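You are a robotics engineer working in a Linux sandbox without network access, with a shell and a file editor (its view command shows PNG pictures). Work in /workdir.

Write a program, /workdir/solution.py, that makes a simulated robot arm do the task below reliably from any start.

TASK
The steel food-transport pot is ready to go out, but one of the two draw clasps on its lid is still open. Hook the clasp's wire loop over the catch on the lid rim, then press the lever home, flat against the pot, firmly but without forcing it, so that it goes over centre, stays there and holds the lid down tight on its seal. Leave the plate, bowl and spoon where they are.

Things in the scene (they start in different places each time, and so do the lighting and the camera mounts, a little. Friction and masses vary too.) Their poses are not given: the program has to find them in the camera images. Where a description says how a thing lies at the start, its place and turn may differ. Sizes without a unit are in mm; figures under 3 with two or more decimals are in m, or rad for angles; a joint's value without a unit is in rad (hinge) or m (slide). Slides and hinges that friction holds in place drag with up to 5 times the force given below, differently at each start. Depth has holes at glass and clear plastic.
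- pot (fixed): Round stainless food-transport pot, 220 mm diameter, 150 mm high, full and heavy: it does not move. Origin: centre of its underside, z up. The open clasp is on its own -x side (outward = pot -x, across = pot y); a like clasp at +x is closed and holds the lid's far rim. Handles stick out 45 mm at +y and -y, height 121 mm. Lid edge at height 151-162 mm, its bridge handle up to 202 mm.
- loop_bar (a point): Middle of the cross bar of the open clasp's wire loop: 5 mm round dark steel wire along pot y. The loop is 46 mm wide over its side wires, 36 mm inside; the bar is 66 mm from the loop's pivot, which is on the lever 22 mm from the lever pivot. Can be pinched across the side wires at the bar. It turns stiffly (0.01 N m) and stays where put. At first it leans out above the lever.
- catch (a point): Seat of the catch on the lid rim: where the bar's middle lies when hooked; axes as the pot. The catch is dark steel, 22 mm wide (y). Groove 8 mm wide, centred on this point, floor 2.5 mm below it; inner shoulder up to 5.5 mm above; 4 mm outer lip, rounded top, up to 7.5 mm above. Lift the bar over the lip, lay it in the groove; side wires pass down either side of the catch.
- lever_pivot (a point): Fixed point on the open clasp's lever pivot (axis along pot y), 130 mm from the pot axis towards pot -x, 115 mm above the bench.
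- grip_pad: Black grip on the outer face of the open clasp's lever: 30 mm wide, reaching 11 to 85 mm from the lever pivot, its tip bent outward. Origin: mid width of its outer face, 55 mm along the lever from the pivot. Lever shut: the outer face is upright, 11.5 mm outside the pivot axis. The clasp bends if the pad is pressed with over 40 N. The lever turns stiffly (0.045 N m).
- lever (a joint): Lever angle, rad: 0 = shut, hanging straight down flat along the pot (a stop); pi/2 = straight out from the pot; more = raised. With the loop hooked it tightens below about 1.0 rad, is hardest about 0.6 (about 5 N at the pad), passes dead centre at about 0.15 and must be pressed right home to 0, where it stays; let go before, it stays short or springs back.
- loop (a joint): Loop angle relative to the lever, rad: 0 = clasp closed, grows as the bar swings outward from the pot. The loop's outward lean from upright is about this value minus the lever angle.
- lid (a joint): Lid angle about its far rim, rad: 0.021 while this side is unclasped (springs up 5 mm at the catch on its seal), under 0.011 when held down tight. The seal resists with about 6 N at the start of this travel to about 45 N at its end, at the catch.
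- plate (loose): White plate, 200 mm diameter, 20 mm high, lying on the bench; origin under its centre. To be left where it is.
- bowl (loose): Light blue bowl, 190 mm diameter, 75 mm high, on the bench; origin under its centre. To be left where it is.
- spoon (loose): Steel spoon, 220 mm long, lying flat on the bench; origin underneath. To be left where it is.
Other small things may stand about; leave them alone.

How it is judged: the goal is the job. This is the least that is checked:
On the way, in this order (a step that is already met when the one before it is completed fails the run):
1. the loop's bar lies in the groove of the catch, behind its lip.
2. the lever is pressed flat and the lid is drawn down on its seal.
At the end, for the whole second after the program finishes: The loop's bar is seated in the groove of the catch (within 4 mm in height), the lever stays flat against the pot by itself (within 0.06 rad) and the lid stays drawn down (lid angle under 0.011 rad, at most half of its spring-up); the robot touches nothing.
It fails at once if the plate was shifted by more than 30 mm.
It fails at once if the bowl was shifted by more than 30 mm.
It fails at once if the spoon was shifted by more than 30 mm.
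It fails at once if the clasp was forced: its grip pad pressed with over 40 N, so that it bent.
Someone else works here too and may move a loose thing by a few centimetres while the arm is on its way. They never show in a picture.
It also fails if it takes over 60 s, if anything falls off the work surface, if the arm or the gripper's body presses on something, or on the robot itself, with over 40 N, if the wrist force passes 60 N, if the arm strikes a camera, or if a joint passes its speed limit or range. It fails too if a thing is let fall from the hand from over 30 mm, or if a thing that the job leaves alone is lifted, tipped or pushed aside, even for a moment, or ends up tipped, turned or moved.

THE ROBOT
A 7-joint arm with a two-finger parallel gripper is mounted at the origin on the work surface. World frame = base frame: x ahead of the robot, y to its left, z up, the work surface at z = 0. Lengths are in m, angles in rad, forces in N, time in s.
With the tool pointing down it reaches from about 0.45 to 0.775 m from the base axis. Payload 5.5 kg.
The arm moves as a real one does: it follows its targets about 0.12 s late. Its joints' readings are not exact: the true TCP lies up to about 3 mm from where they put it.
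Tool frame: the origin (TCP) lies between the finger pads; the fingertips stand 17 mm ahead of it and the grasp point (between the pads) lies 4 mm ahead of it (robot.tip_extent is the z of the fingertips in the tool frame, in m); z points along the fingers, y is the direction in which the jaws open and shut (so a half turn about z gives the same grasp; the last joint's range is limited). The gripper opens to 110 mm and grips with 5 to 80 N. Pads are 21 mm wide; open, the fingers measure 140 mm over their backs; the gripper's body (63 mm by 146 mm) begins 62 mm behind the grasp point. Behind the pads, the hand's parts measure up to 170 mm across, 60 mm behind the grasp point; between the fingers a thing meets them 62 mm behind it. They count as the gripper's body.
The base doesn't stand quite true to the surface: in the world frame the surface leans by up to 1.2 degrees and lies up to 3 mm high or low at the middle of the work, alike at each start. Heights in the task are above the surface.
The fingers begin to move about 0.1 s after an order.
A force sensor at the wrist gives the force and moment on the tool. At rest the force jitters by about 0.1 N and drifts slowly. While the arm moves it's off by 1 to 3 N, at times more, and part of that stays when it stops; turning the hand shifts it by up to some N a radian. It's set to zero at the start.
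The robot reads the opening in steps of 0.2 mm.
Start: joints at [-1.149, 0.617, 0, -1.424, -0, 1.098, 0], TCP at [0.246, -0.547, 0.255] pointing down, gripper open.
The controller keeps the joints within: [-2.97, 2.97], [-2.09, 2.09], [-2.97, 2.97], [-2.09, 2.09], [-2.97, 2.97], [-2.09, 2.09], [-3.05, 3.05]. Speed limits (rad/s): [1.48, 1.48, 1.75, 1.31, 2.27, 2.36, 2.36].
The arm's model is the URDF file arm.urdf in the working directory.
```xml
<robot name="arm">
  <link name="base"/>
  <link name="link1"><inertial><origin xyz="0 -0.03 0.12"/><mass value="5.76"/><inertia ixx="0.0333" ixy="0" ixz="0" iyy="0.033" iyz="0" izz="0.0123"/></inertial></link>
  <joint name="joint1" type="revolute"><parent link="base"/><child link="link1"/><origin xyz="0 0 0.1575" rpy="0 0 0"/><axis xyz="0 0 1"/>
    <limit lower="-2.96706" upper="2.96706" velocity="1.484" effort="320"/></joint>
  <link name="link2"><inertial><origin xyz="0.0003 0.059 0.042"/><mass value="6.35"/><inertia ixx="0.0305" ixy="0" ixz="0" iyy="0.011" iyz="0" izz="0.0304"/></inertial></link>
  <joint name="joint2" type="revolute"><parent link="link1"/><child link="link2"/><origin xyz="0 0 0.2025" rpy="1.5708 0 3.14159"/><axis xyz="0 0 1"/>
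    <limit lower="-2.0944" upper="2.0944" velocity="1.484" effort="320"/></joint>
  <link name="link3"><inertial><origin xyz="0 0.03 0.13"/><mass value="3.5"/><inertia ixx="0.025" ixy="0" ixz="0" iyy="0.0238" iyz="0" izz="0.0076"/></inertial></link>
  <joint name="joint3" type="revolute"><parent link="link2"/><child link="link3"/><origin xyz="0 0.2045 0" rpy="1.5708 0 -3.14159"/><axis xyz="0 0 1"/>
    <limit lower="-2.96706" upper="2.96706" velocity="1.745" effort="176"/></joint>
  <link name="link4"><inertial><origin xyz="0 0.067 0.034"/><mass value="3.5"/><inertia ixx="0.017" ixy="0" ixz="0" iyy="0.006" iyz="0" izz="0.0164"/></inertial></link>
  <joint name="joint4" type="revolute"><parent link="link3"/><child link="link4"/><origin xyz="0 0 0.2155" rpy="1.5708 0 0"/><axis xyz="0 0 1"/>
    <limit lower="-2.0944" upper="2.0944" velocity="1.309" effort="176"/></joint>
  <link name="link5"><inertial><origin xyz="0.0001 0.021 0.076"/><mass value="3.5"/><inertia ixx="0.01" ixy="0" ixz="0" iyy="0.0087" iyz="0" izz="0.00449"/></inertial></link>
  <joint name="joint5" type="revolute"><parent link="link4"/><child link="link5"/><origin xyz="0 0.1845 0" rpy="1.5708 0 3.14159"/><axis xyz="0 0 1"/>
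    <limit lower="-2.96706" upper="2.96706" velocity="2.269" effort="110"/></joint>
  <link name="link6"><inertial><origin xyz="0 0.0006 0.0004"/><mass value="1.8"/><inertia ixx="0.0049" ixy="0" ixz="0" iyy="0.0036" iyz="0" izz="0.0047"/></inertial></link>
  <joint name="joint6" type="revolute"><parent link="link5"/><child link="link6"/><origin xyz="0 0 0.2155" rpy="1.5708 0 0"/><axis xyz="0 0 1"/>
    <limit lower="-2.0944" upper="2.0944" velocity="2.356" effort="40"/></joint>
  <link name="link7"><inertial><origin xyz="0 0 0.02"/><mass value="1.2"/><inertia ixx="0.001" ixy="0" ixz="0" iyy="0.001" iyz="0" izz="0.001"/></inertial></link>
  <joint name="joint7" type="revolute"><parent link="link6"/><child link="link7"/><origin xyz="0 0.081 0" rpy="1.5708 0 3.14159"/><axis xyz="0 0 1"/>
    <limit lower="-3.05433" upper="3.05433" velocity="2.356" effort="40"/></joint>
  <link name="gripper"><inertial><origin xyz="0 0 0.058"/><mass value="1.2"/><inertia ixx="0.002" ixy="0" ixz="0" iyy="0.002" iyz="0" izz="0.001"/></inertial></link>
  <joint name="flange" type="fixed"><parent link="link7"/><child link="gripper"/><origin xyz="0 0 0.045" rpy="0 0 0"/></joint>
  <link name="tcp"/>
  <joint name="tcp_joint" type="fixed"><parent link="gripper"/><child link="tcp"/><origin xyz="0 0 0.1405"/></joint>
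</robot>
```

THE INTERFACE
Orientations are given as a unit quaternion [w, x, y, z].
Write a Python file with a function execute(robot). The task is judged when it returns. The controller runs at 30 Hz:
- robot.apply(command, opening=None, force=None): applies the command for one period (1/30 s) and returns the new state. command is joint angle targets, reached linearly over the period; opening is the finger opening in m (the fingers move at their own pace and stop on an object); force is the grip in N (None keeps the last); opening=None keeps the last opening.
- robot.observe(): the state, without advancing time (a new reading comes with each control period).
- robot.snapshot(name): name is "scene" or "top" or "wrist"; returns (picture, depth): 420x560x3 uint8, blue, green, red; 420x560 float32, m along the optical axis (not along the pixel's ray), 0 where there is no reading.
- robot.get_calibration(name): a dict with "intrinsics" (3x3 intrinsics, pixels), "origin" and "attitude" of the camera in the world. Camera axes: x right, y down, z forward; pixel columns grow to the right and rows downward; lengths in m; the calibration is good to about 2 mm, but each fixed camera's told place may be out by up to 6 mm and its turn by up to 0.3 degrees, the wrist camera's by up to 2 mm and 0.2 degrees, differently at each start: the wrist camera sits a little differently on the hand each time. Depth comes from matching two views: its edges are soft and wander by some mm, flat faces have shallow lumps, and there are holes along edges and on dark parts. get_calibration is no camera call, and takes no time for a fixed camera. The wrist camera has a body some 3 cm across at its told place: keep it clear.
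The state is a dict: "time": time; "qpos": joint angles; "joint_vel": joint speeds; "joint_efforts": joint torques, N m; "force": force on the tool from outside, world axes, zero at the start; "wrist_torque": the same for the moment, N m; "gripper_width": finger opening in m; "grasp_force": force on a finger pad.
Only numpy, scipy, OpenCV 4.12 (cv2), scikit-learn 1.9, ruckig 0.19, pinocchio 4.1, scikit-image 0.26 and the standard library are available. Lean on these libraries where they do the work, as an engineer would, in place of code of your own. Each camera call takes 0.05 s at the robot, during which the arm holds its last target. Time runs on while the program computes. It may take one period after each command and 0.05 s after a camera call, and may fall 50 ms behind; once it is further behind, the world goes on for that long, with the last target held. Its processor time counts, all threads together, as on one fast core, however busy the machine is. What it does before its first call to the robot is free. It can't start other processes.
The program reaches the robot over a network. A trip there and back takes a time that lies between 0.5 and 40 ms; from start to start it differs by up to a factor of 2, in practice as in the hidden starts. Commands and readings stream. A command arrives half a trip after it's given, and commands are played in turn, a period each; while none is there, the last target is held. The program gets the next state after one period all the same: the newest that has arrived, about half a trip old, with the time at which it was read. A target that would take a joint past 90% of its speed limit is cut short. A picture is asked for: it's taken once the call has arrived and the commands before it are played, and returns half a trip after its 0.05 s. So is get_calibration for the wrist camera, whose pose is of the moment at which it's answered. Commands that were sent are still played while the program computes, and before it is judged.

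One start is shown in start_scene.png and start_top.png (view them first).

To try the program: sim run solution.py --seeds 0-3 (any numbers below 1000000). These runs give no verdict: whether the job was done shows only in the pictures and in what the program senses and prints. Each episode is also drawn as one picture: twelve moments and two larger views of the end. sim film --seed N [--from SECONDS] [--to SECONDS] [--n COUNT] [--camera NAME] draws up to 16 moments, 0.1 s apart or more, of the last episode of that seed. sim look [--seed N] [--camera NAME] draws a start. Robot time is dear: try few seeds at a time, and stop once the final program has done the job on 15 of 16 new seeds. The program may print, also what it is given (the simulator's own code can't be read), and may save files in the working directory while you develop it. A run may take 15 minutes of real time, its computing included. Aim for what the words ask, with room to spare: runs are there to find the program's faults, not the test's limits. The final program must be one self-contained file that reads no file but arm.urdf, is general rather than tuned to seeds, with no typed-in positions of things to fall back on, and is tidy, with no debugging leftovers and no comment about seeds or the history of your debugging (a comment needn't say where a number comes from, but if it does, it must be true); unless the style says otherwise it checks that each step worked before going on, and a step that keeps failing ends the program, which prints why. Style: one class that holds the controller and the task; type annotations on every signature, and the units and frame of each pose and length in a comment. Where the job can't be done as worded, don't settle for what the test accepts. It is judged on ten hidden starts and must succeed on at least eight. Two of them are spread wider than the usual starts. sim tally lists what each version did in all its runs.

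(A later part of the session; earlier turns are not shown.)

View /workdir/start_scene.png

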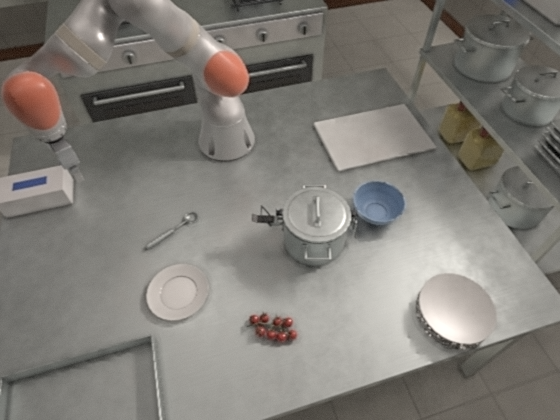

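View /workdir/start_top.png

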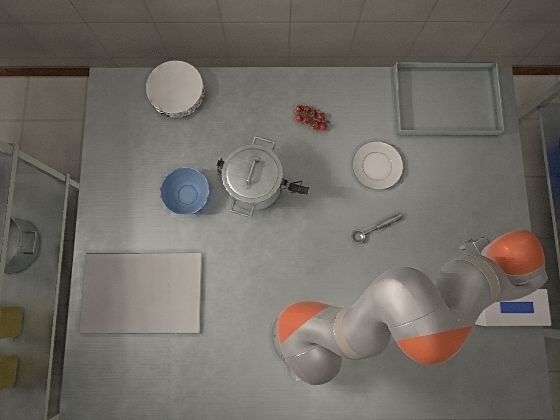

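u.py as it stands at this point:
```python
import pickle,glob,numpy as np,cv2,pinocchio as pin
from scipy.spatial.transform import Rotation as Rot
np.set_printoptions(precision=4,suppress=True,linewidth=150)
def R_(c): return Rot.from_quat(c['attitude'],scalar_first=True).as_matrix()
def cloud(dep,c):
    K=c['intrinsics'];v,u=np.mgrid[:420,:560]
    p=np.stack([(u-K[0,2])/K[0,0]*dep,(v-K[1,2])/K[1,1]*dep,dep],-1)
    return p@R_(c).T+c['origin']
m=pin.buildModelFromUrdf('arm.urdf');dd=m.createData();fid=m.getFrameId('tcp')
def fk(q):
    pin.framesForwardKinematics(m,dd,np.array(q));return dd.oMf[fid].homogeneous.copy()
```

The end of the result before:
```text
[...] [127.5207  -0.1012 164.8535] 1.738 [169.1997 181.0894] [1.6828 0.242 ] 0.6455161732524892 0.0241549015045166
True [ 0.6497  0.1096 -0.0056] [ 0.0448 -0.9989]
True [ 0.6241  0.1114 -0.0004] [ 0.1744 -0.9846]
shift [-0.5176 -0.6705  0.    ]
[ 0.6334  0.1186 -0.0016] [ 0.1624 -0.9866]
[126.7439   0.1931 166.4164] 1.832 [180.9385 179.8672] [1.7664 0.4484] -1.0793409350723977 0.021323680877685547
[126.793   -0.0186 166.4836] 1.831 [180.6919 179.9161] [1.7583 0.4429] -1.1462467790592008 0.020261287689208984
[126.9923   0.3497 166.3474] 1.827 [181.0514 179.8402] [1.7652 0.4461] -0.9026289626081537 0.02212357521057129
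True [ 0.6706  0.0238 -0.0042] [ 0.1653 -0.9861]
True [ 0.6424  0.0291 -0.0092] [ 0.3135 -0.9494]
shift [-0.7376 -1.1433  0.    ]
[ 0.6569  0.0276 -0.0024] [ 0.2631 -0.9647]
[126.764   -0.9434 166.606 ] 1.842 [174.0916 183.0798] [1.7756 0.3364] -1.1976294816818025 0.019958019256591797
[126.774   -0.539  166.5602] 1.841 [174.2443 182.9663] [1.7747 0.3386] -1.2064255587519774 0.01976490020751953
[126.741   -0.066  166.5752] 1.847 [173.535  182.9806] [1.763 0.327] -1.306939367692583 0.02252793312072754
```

```bash
cd /workdir; cat solution.py dbg_tail.py > dbg.py; sim run dbg.py --seeds 1
```

```text
seed 1: ran (22.89 s)
  peaks (forces smoothed over 0.04 s; joint_speed as a share of its limit): {'wrist_N': 16.9, 'joint_speed': 0.59}
  printed:
      4.0 s  pot at [0.56  0.14  0.001] m, clasp towards -1.10 rad
      4.5 s  lever at 1.627 rad, lid down by 0.1 mm
      4.5 s  top of the groove's contents -2.4 mm over the seat
      6.2 s  pinched at 45.0 mm with [0.  1.4 0. ] N
      8.2 s  bar held [ 8.9 14.4] mm from the seat
     10.4 s  bar laid down with [-1.4  1.5  8.4] N
     12.2 s  lever at 1.064 rad, lid down by 0.1 mm
     12.2 s  top of the groove's contents 2.3 mm over the seat
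     19.1 s  lever pressed with 17.2 N
     21.5 s  lever at 0.017 rad, lid down by 4.5 mm
     21.5 s  top of the groove's contents 0.6 mm over the seat
     21.5 s  the clasp is shut and the lid is held down
    d/r_13316764.pkl [ 0.5012897  -2.10561304  0.        ]
seed 1 drawn, picture: /workdir/pics/film_8_1.png
1 run
```

View /workdir/pics/film_8_1.png

```bash
cd /workdir; cat > a4.py <<'E'
from u import *
import sys
rows=[]
for f in sys.argv[2:]:
  d=pickle.load(open(f,'rb'));F=d['pot']
  if sys.argv[1]=='t':
    for q,s in d['tr'][::4]:
        T=np.linalg.inv(F)@fk(s['qpos']);C=np.linalg.inv(F)@fk(q)
        if s['time']>5:print(f"{s['time']:.2f}",(T[:3,3]*1e3).round(1),((C-T)[:3,3]*1e3).round(1),(s['force']@F[:3,:3]).round(1),round(s['gripper_width']*1e3,1),round(s['grasp_force'],1))
  r1=[];r2=[]
  for n,(im,dep),c,s,_,sh in d['snaps'][-3:]:
    P=(cloud(dep,c)+fk(s['qpos'])[:3,:3]@sh-F[:3,3])@F[:3,:3]*1000
    S=np.full((420,560,3),(255,220,200),'u1')
    for g in range(0,300,10):
        cv2.line(S,(int((g-90)*2.5),0),(int((g-90)*2.5),420),(230,190,170));cv2.line(S,(0,int((190-g)*2.5)),(560,int((190-g)*2.5)),(230,190,170))
    k=(dep>0)&(abs(P[...,1])<8);p=P[k];x=((p[:,0]-90)*2.5).astype(int);y=((190-p[:,2])*2.5).astype(int);ok=(x>=0)&(x<560)&(y>=0)&(y<420);S[y[ok],x[ok]]=0
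    r1.append(im);r2.append(S)
  rows+=[np.hstack(r1),np.hstack(r2)]
cv2.imwrite('m.png',np.vstack(rows))
E
python a4.py t d/r_13316764.pkl
```

View /workdir/m.png

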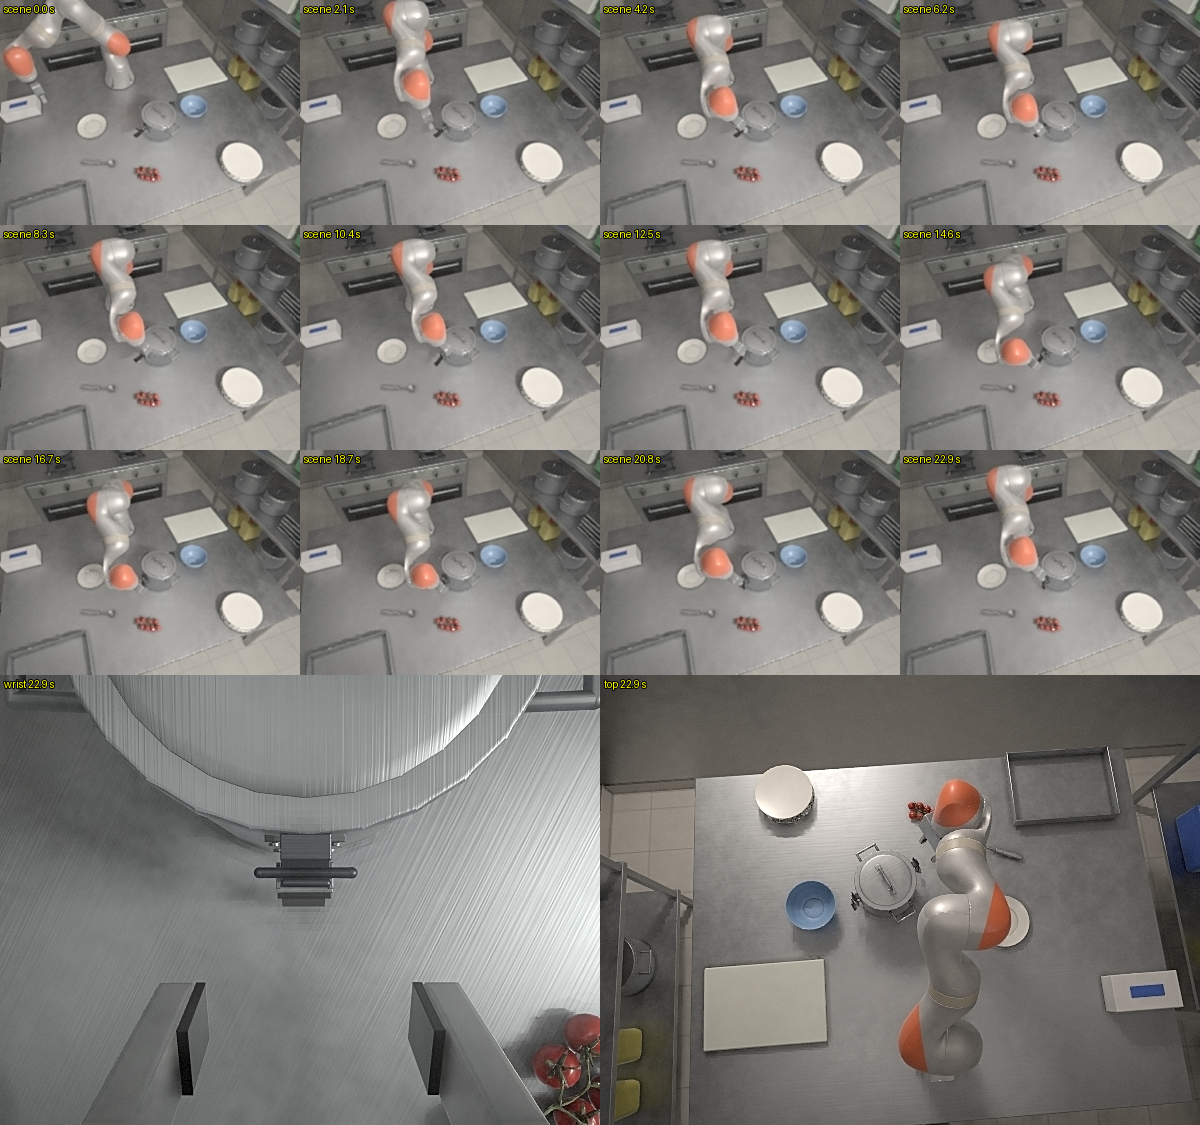

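```text
5.07 [193.2  -0.1 206.1] [-0.2  0.1 -5. ] [-1.6 -0.9 -0.1] 66.0 0.0
5.20 [192.8   0.1 200.8] [-2.2 -0.1 -9. ] [-2.1 -0.5  1. ] 66.0 0.0
5.33 [190.7   0.  191.9] [-2.2 -0.  -8.6] [-2.1 -1.   0.1] 66.0 0.0
5.47 [188.7  -0.  183.9] [-0.8  0.  -2.9] [-2.4 -0.6 -0.5] 66.0 0.0
5.60 [187.9  -0.  181.2] [-0.   0.  -0.3] [-2.3 -0.5 -0. ] 66.0 0.0
5.73 [187.9   0.  181. ] [-0. -0. -0.] [-2.1 -0.5  0.4] 66.0 0.0
5.87 [187.9   0.  181. ] [ 0. -0. -0.] [-2.1 -0.2  0.4] 66.0 0.0
6.00 [187.9   0.  180.9] [-0. -0.  0.] [-2.1 -0.8  0.4] 59.2 0.0
6.13 [187.9   0.1 180.9] [-0.  -0.1  0. ] [-2.   1.   0.2] 45.0 30.0
6.27 [187.9   0.1 181. ] [-0.2 -0.1  0.1] [-2.1  0.8  0.2] 45.0 30.0
6.40 [187.7   0.1 181.1] [-1.4 -0.1  0.6] [-1.4  1.1  0.1] 45.0 30.0
6.53 [186.3   0.1 181.9] [-2.7 -0.1  1.3] [-1.   1.5 -0.6] 45.0 30.0
6.67 [183.6   0.1 183.1] [-4.  -0.1  1.7] [-0.6  1.5 -1.6] 45.0 30.0
6.80 [179.7   0.1 184.8] [-5.1 -0.1  1.8] [-0.8  2.  -4.5] 45.0 30.0
6.93 [174.6   0.1 186.5] [-5.9 -0.1  1.6] [-1.1  1.7 -4.9] 45.0 30.0
7.07 [168.9   0.1 187.9] [-6.3 -0.1  1.2] [ 0.2  2.6 -4.9] 45.0 30.0
7.20 [162.8   0.1 188.9] [-6.3 -0.1  0.6] [-0.2  2.4 -5.1] 45.0 30.0
7.33 [156.8   0.2 189.3] [-5.8 -0.2  0.1] [ 0.5  2.8 -4.6] 45.0 30.0
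7.47 [151.4   0.2 189.2] [-5.  -0.2 -0.3] [ 1.4  3.5 -4.2] 45.0 30.0
7.60 [146.8   0.2 188.8] [-3.8 -0.2 -0.5] [ 1.3  3.8 -4.9] 45.0 30.0
7.73 [143.5   0.3 188.3] [-2.4 -0.2 -0.3] [ 1.7  4.2 -4.4] 45.0 30.0
7.87 [141.6   0.2 187.9] [-0.9 -0.2 -0. ] [ 1.8  4.3 -4.9] 45.0 30.0
8.00 [141.1   0.3 187.9] [-0.5 -0.3  0. ] [ 2.   4.5 -4.7] 45.0 30.0
8.13 [141.    0.2 187.8] [-0.4 -0.2  0.1] [ 2.1  4.4 -4.7] 45.0 30.0
8.38 [141.    0.2 187.9] [-1.4 -0.2 -0.1] [ 2.2  4.1 -4.4] 45.0 30.0
8.51 [139.7   0.3 187.7] [-3.8 -0.1 -0.3] [ 2.7  4.3 -4.8] 45.0 30.0
8.64 [136.3   0.3 187.3] [-3.7 -0.1 -0.3] [ 2.3  3.3 -4.7] 45.0 30.0
8.78 [133.3   0.4 187. ] [-1.2 -0.2 -0.1] [ 2.5  3.  -4.8] 45.0 30.0
8.91 [132.5   0.4 186.7] [-0.4 -0.2 -0.5] [ 2.2  2.6 -3. ] 45.0 30.0
9.04 [132.3   0.5 186.3] [-0.2 -0.2 -1.3] [-1.4  1.4  6.5] 45.0 30.0
9.18 [132.3   0.5 185.3] [-0.2 -0.3 -1.9] [-1.4  1.2  6.5] 45.0 30.0
9.31 [132.2   0.5 183.7] [-0.1 -0.3 -2.2] [-1.7  1.3  6.3] 45.0 30.0
9.44 [132.2   0.5 181.7] [-0.1 -0.2 -2.3] [-1.8  1.   6.7] 45.0 30.0
9.57 [132.2   0.5 179.7] [-0.1 -0.2 -2.3] [-2.2  1.5  7. ] 45.0 30.0
9.71 [132.2   0.5 177.8] [-0.  -0.2 -2.1] [-2.3  1.5  7.1] 45.0 30.0
9.84 [132.1   0.5 176.1] [-0.  -0.3 -1.7] [-2.6  1.3  7.8] 45.0 30.0
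9.97 [132.1   0.5 174.8] [ 0.  -0.3 -1.2] [-3.2  1.2  7.8] 45.0 30.0
10.11 [132.    0.5 174. ] [ 0.1 -0.3 -0.6] [-3.5  1.1  8.7] 45.0 30.0
10.24 [132.    0.5 173.8] [ 0.1 -0.3 -0.4] [-3.4  1.2  8.8] 45.0 30.0
10.38 [132.    0.5 173.8] [ 0.1 -0.3 -0.4] [-3.6  1.   8.7] 45.0 30.0
10.51 [132.    0.5 173.8] [ 0.1 -0.2 -0.4] [-3.3  1.3  7.3] 45.7 10.2
10.64 [132.1   0.3 173.4] [ 0. -0.  0.] [-1.9 -0.4  0.2] 64.2 0.0
10.78 [132.1   0.3 173.4] [0. 0. 0.] [-2.  -0.4  0.1] 66.0 0.0
10.91 [132.1   0.3 173.4] [ 0.  -0.   0.2] [-2.  -0.3  0.2] 66.0 0.0
11.04 [132.3   0.2 174. ] [1.2 0.1 4.7] [-2.1 -0.8 -0.2] 66.0 0.0
11.18 [133.5   0.2 179.2] [ 2.7  0.  10.5] [-2.3 -0.8 -0.4] 66.0 0.0
11.31 [136.4   0.2 190.1] [ 3.8  0.  14.9] [-3.3 -0.3 -0. ] 66.0 0.0
11.44 [140.8   0.4 204.5] [10.9 -0.1 11. ] [-3.2 -0.9  0.7] 66.0 0.0
11.57 [151.6   0.4 215.3] [11.9 -0.   9.1] [-2.3 -0.8  0.5] 66.0 0.0
11.71 [163.3   0.5 224.1] [9.4 0.  7.2] [-1.1 -0.8  0.2] 66.0 0.0
11.84 [172.3   0.5 230.8] [5.4 0.  4.1] [-1.3 -0.7  1.5] 66.0 0.0
11.97 [177.3   0.5 234.5] [1.1 0.  0.9] [-0.7 -0.6  0.8] 66.0 0.0
12.11 [178.3   0.5 235.3] [0.1 0.  0.1] [-1.9 -0.5  0.2] 66.0 0.0
12.24 [178.3   0.5 235.4] [0. 0. 0.] [-2.  -0.4  0.4] 66.0 0.0
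12.47 [178.3   0.5 235.4] [0. 0. 0.] [-2.  -0.4  0.3] 65.5 0.0
12.61 [178.4   0.5 235.4] [-0.  0.  0.] [-2.1 -0.4  0.3] 23.7 0.0
12.74 [178.3   0.5 235.4] [0. 0. 0.] [-2.  -0.5  0.4] 1.6 0.0
12.88 [178.3   0.5 235.4] [ 0.1 -0.   0. ] [-2.1 -0.3  0.2] 0.5 0.0
13.01 [178.3   0.5 235.4] [ 0.2 -0.  -0.2] [-2.  -0.5  0.3] 0.5 0.0
13.14 [178.8   0.6 234.9] [ 3.6 -0.1 -4.2] [-3.3 -0.2  1.4] 0.5 0.0
13.28 [182.6   0.6 230.3] [ 8.1 -0.3 -9.5] [-3.2  0.2  1.1] 0.5 0.0
13.41 [190.9   0.5 220.7] [ 11.5  -0.4 -13.6] [-2.3 -0.8  0.4] 0.5 0.0
13.54 [202.2   0.3 207. ] [  5.6  -0.3 -22. ] [-0.5 -0.6  2. ] 0.5 0.0
13.68 [207.6   0.  184.6] [  0.2  -0.  -25.6] [-0.5 -0.5  0.5] 0.5 0.0
13.81 [207.8   0.  159.5] [  0.   -0.  -21.5] [-0.6 -0.3 -0.6] 0.5 0.0
13.94 [207.8  -0.1 138.8] [  0.    0.1 -13.6] [-2.2 -0.4 -0.7] 0.5 0.0
14.07 [207.7  -0.1 126.2] [ 0.1  0.1 -4. ] [-1.7 -0.2 -0.8] 0.5 0.0
14.21 [207.8  -0.1 122.6] [ 0.   0.1 -0.3] [-1.8 -0.5  0.4] 0.5 0.0
14.34 [207.8  -0.  122.3] [ 0.  0. -0.] [-2.  -0.4  0.5] 0.5 0.0
14.47 [207.8  -0.  122.2] [-0.  0. -0.] [-1.9 -0.4  0.4] 0.5 0.0
14.61 [207.8   0.  122.1] [-0.4 -0.  -0.6] [-1.9 -0.5  0.7] 0.5 0.0
14.74 [207.3   0.  121.4] [-0.8 -0.  -1.6] [-1.7 -0.6  0.9] 0.5 0.0
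14.88 [206.4   0.  119.7] [-1.4 -0.  -2.5] [-1.6 -0.4  0.8] 0.5 0.0
15.01 [205.    0.1 117.2] [-1.8 -0.1 -3.4] [-1.3 -0.6  0.9] 0.5 0.0
15.14 [203.2   0.  113.8] [-2.2 -0.  -4.1] [-1.5 -0.6  0.7] 0.5 0.0
15.28 [201.    0.  109.8] [-2.  -0.  -4.9] [-1.4 -0.5  1.4] 0.5 0.5
15.41 [199.1   0.  104.9] [-2.6 -0.  -5.3] [ 0.2 -0.1  2.4] 0.5 0.9
15.54 [196.7   0.1  99.7] [-3.3 -0.1 -5.4] [ 0.5 -0.6  4.4] 0.5 2.3
15.68 [193.7   0.1  94.5] [-4.  -0.1 -5.1] [ 2.3 -0.6  4.5] 0.5 3.1
15.81 [190.1   0.1  89.7] [-4.7 -0.1 -4.7] [ 4.  -0.   3.7] 0.5 3.4
15.94 [186.1   0.1  85.2] [-5.  -0.1 -4. ] [6.  0.7 2.6] 0.5 3.6
16.07 [181.8   0.2  81.4] [-5.1 -0.2 -3.2] [ 6.8  0.6 -0.6] 0.5 3.6
16.21 [177.5   0.1  78.2] [-4.8 -0.1 -2.4] [ 5.8  1.  -1.8] 0.5 3.2
16.34 [173.3   0.1  75.9] [-4.2 -0.1 -1.7] [ 4.6  0.9 -1.7] 0.5 2.7
16.48 [169.7   0.1  74.2] [-3.3 -0.1 -1.1] [ 3.4  0.5 -2.3] 0.5 2.3
16.61 [167.    0.1  73.1] [-2.4 -0.1 -0.7] [ 2.5  0.9 -1.8] 0.5 1.9
16.74 [165.    0.   72.4] [-1.2 -0.  -0.2] [ 1.5  0.9 -1.5] 0.5 1.6
16.88 [164.2   0.1  72.2] [-0.9 -0.1  0. ] [ 1.8  0.7 -2. ] 0.5 1.6
17.01 [163.6   0.   72.1] [-0.9 -0.   0.1] [ 1.7  0.2 -1.7] 0.5 1.5
17.14 [162.9  -0.   72.1] [-1.   0.   0.1] [ 1.4 -0.1 -1.9] 0.5 1.4
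17.27 [162.2  -0.   72.1] [-0.9  0.   0.1] [ 1.1 -0.3 -1.6] 0.5 1.4
17.41 [161.6  -0.   72. ] [-0.9  0.   0.1] [ 1.  -0.4 -2. ] 0.5 1.3
17.54 [160.9  -0.   72.1] [-0.9  0.   0.1] [ 0.6 -0.3 -1.6] 0.5 1.2
17.68 [160.2  -0.   72.1] [-0.9  0.   0.1] [ 0.6 -0.6 -1.5] 0.5 1.1
17.81 [159.5  -0.   72.1] [-0.9  0.   0.1] [ 0.3 -0.3 -1.3] 0.5 1.0
17.94 [158.8  -0.   72.1] [-0.9  0.   0.1] [ 0.1 -0.2 -1.2] 0.5 0.9
18.07 [158.1  -0.   72.1] [-0.8  0.   0.1] [-0.2 -0.1 -0.9] 0.5 0.8
18.21 [157.5  -0.   72.1] [-0.8  0.   0. ] [-0.3 -0.4 -1.2] 0.5 0.8
18.34 [156.7  -0.   72.1] [-0.8  0.   0. ] [ 1.1 -0.3 -0.8] 0.5 1.5
18.48 [156.5  -0.   72.1] [-1.2  0.   0. ] [ 6.  -0.9 -0.5] 0.5 3.9
18.61 [156.4  -0.   72.1] [-1.3  0.   0. ] [ 9.8 -1.  -0.7] 0.5 5.8
18.74 [156.2   0.   72.1] [-1.4 -0.   0. ] [12.1 -1.2 -0.6] 0.5 7.0
18.88 [156.2  -0.   72.1] [-1.5  0.   0. ] [13.8 -1.4 -0.6] 0.5 7.7
19.01 [156.1  -0.   72.1] [-1.5  0.   0. ] [15.2 -1.6 -0.3] 0.5 8.4
19.14 [156.1  -0.   72.1] [-1.2  0.   0. ] [15.3 -1.6 -0.2] 0.5 8.4
19.27 [156.6  -0.1  72.2] [4.2 0.1 0. ] [ 5.7 -1.4 -1.3] 0.5 3.8
19.41 [161.3   0.1  72.2] [ 9.7 -0.1 -0.1] [-2.1 -0.4  0.5] 0.5 0.0
19.54 [170.7   0.   72.2] [ 7.8 -0.  -0. ] [-0.9 -0.9  0.2] 0.5 0.0
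19.68 [177.9  -0.   72.1] [1.8 0.  0.3] [-1.  -1.1  0.7] 0.5 0.0
19.81 [179.6  -0.   72.8] [1.3 0.  5. ] [-1.3 -0.3 -0.4] 17.4 0.0
19.94 [180.9  -0.1  78.4] [ 2.6  0.1 11.7] [-2.1 -0.5 -0.8] 60.1 0.0
20.07 [183.6  -0.   90.5] [ 4.   0.  17.7] [-2.5 -1.2 -0.2] 65.5 0.0
20.21 [187.5   0.  108.5] [ 4.9 -0.  22.3] [-3.  -0.2  0.1] 66.0 0.0
20.34 [192.5   0.  130.9] [ 5.5 -0.  25.3] [-1.6 -0.4 -0.1] 66.0 0.0
20.48 [198.1   0.1 156.1] [ 5.7 -0.1 26.2] [-1.3 -0.3 -0.5] 66.0 0.0
20.61 [203.8   0.1 182. ] [ 0.8 -0.1 22.5] [-0.7 -1.6  0.1] 66.0 0.0
20.74 [203.7   0.1 203.1] [-9.9  0.2 14.1] [ 0.2 -1.1  0.9] 66.0 0.0
20.88 [194.1   0.4 216.8] [-8.7  0.  10.3] [-1.6 -2.1  0.7] 66.0 0.0
21.01 [185.7   0.5 226.7] [-5.6 -0.   6.6] [-3.1  0.1  1.2] 66.0 0.0
21.14 [180.5   0.6 233. ] [-2.1 -0.1  2.4] [-2.8 -0.5  0.4] 66.0 0.0
21.27 [178.5   0.6 235.2] [-0.2 -0.1  0.2] [-2.5 -0.3  0.4] 66.0 0.0
21.41 [178.3   0.5 235.4] [ 0. -0. -0.] [-2.  -0.4  0.1] 66.0 0.0
```

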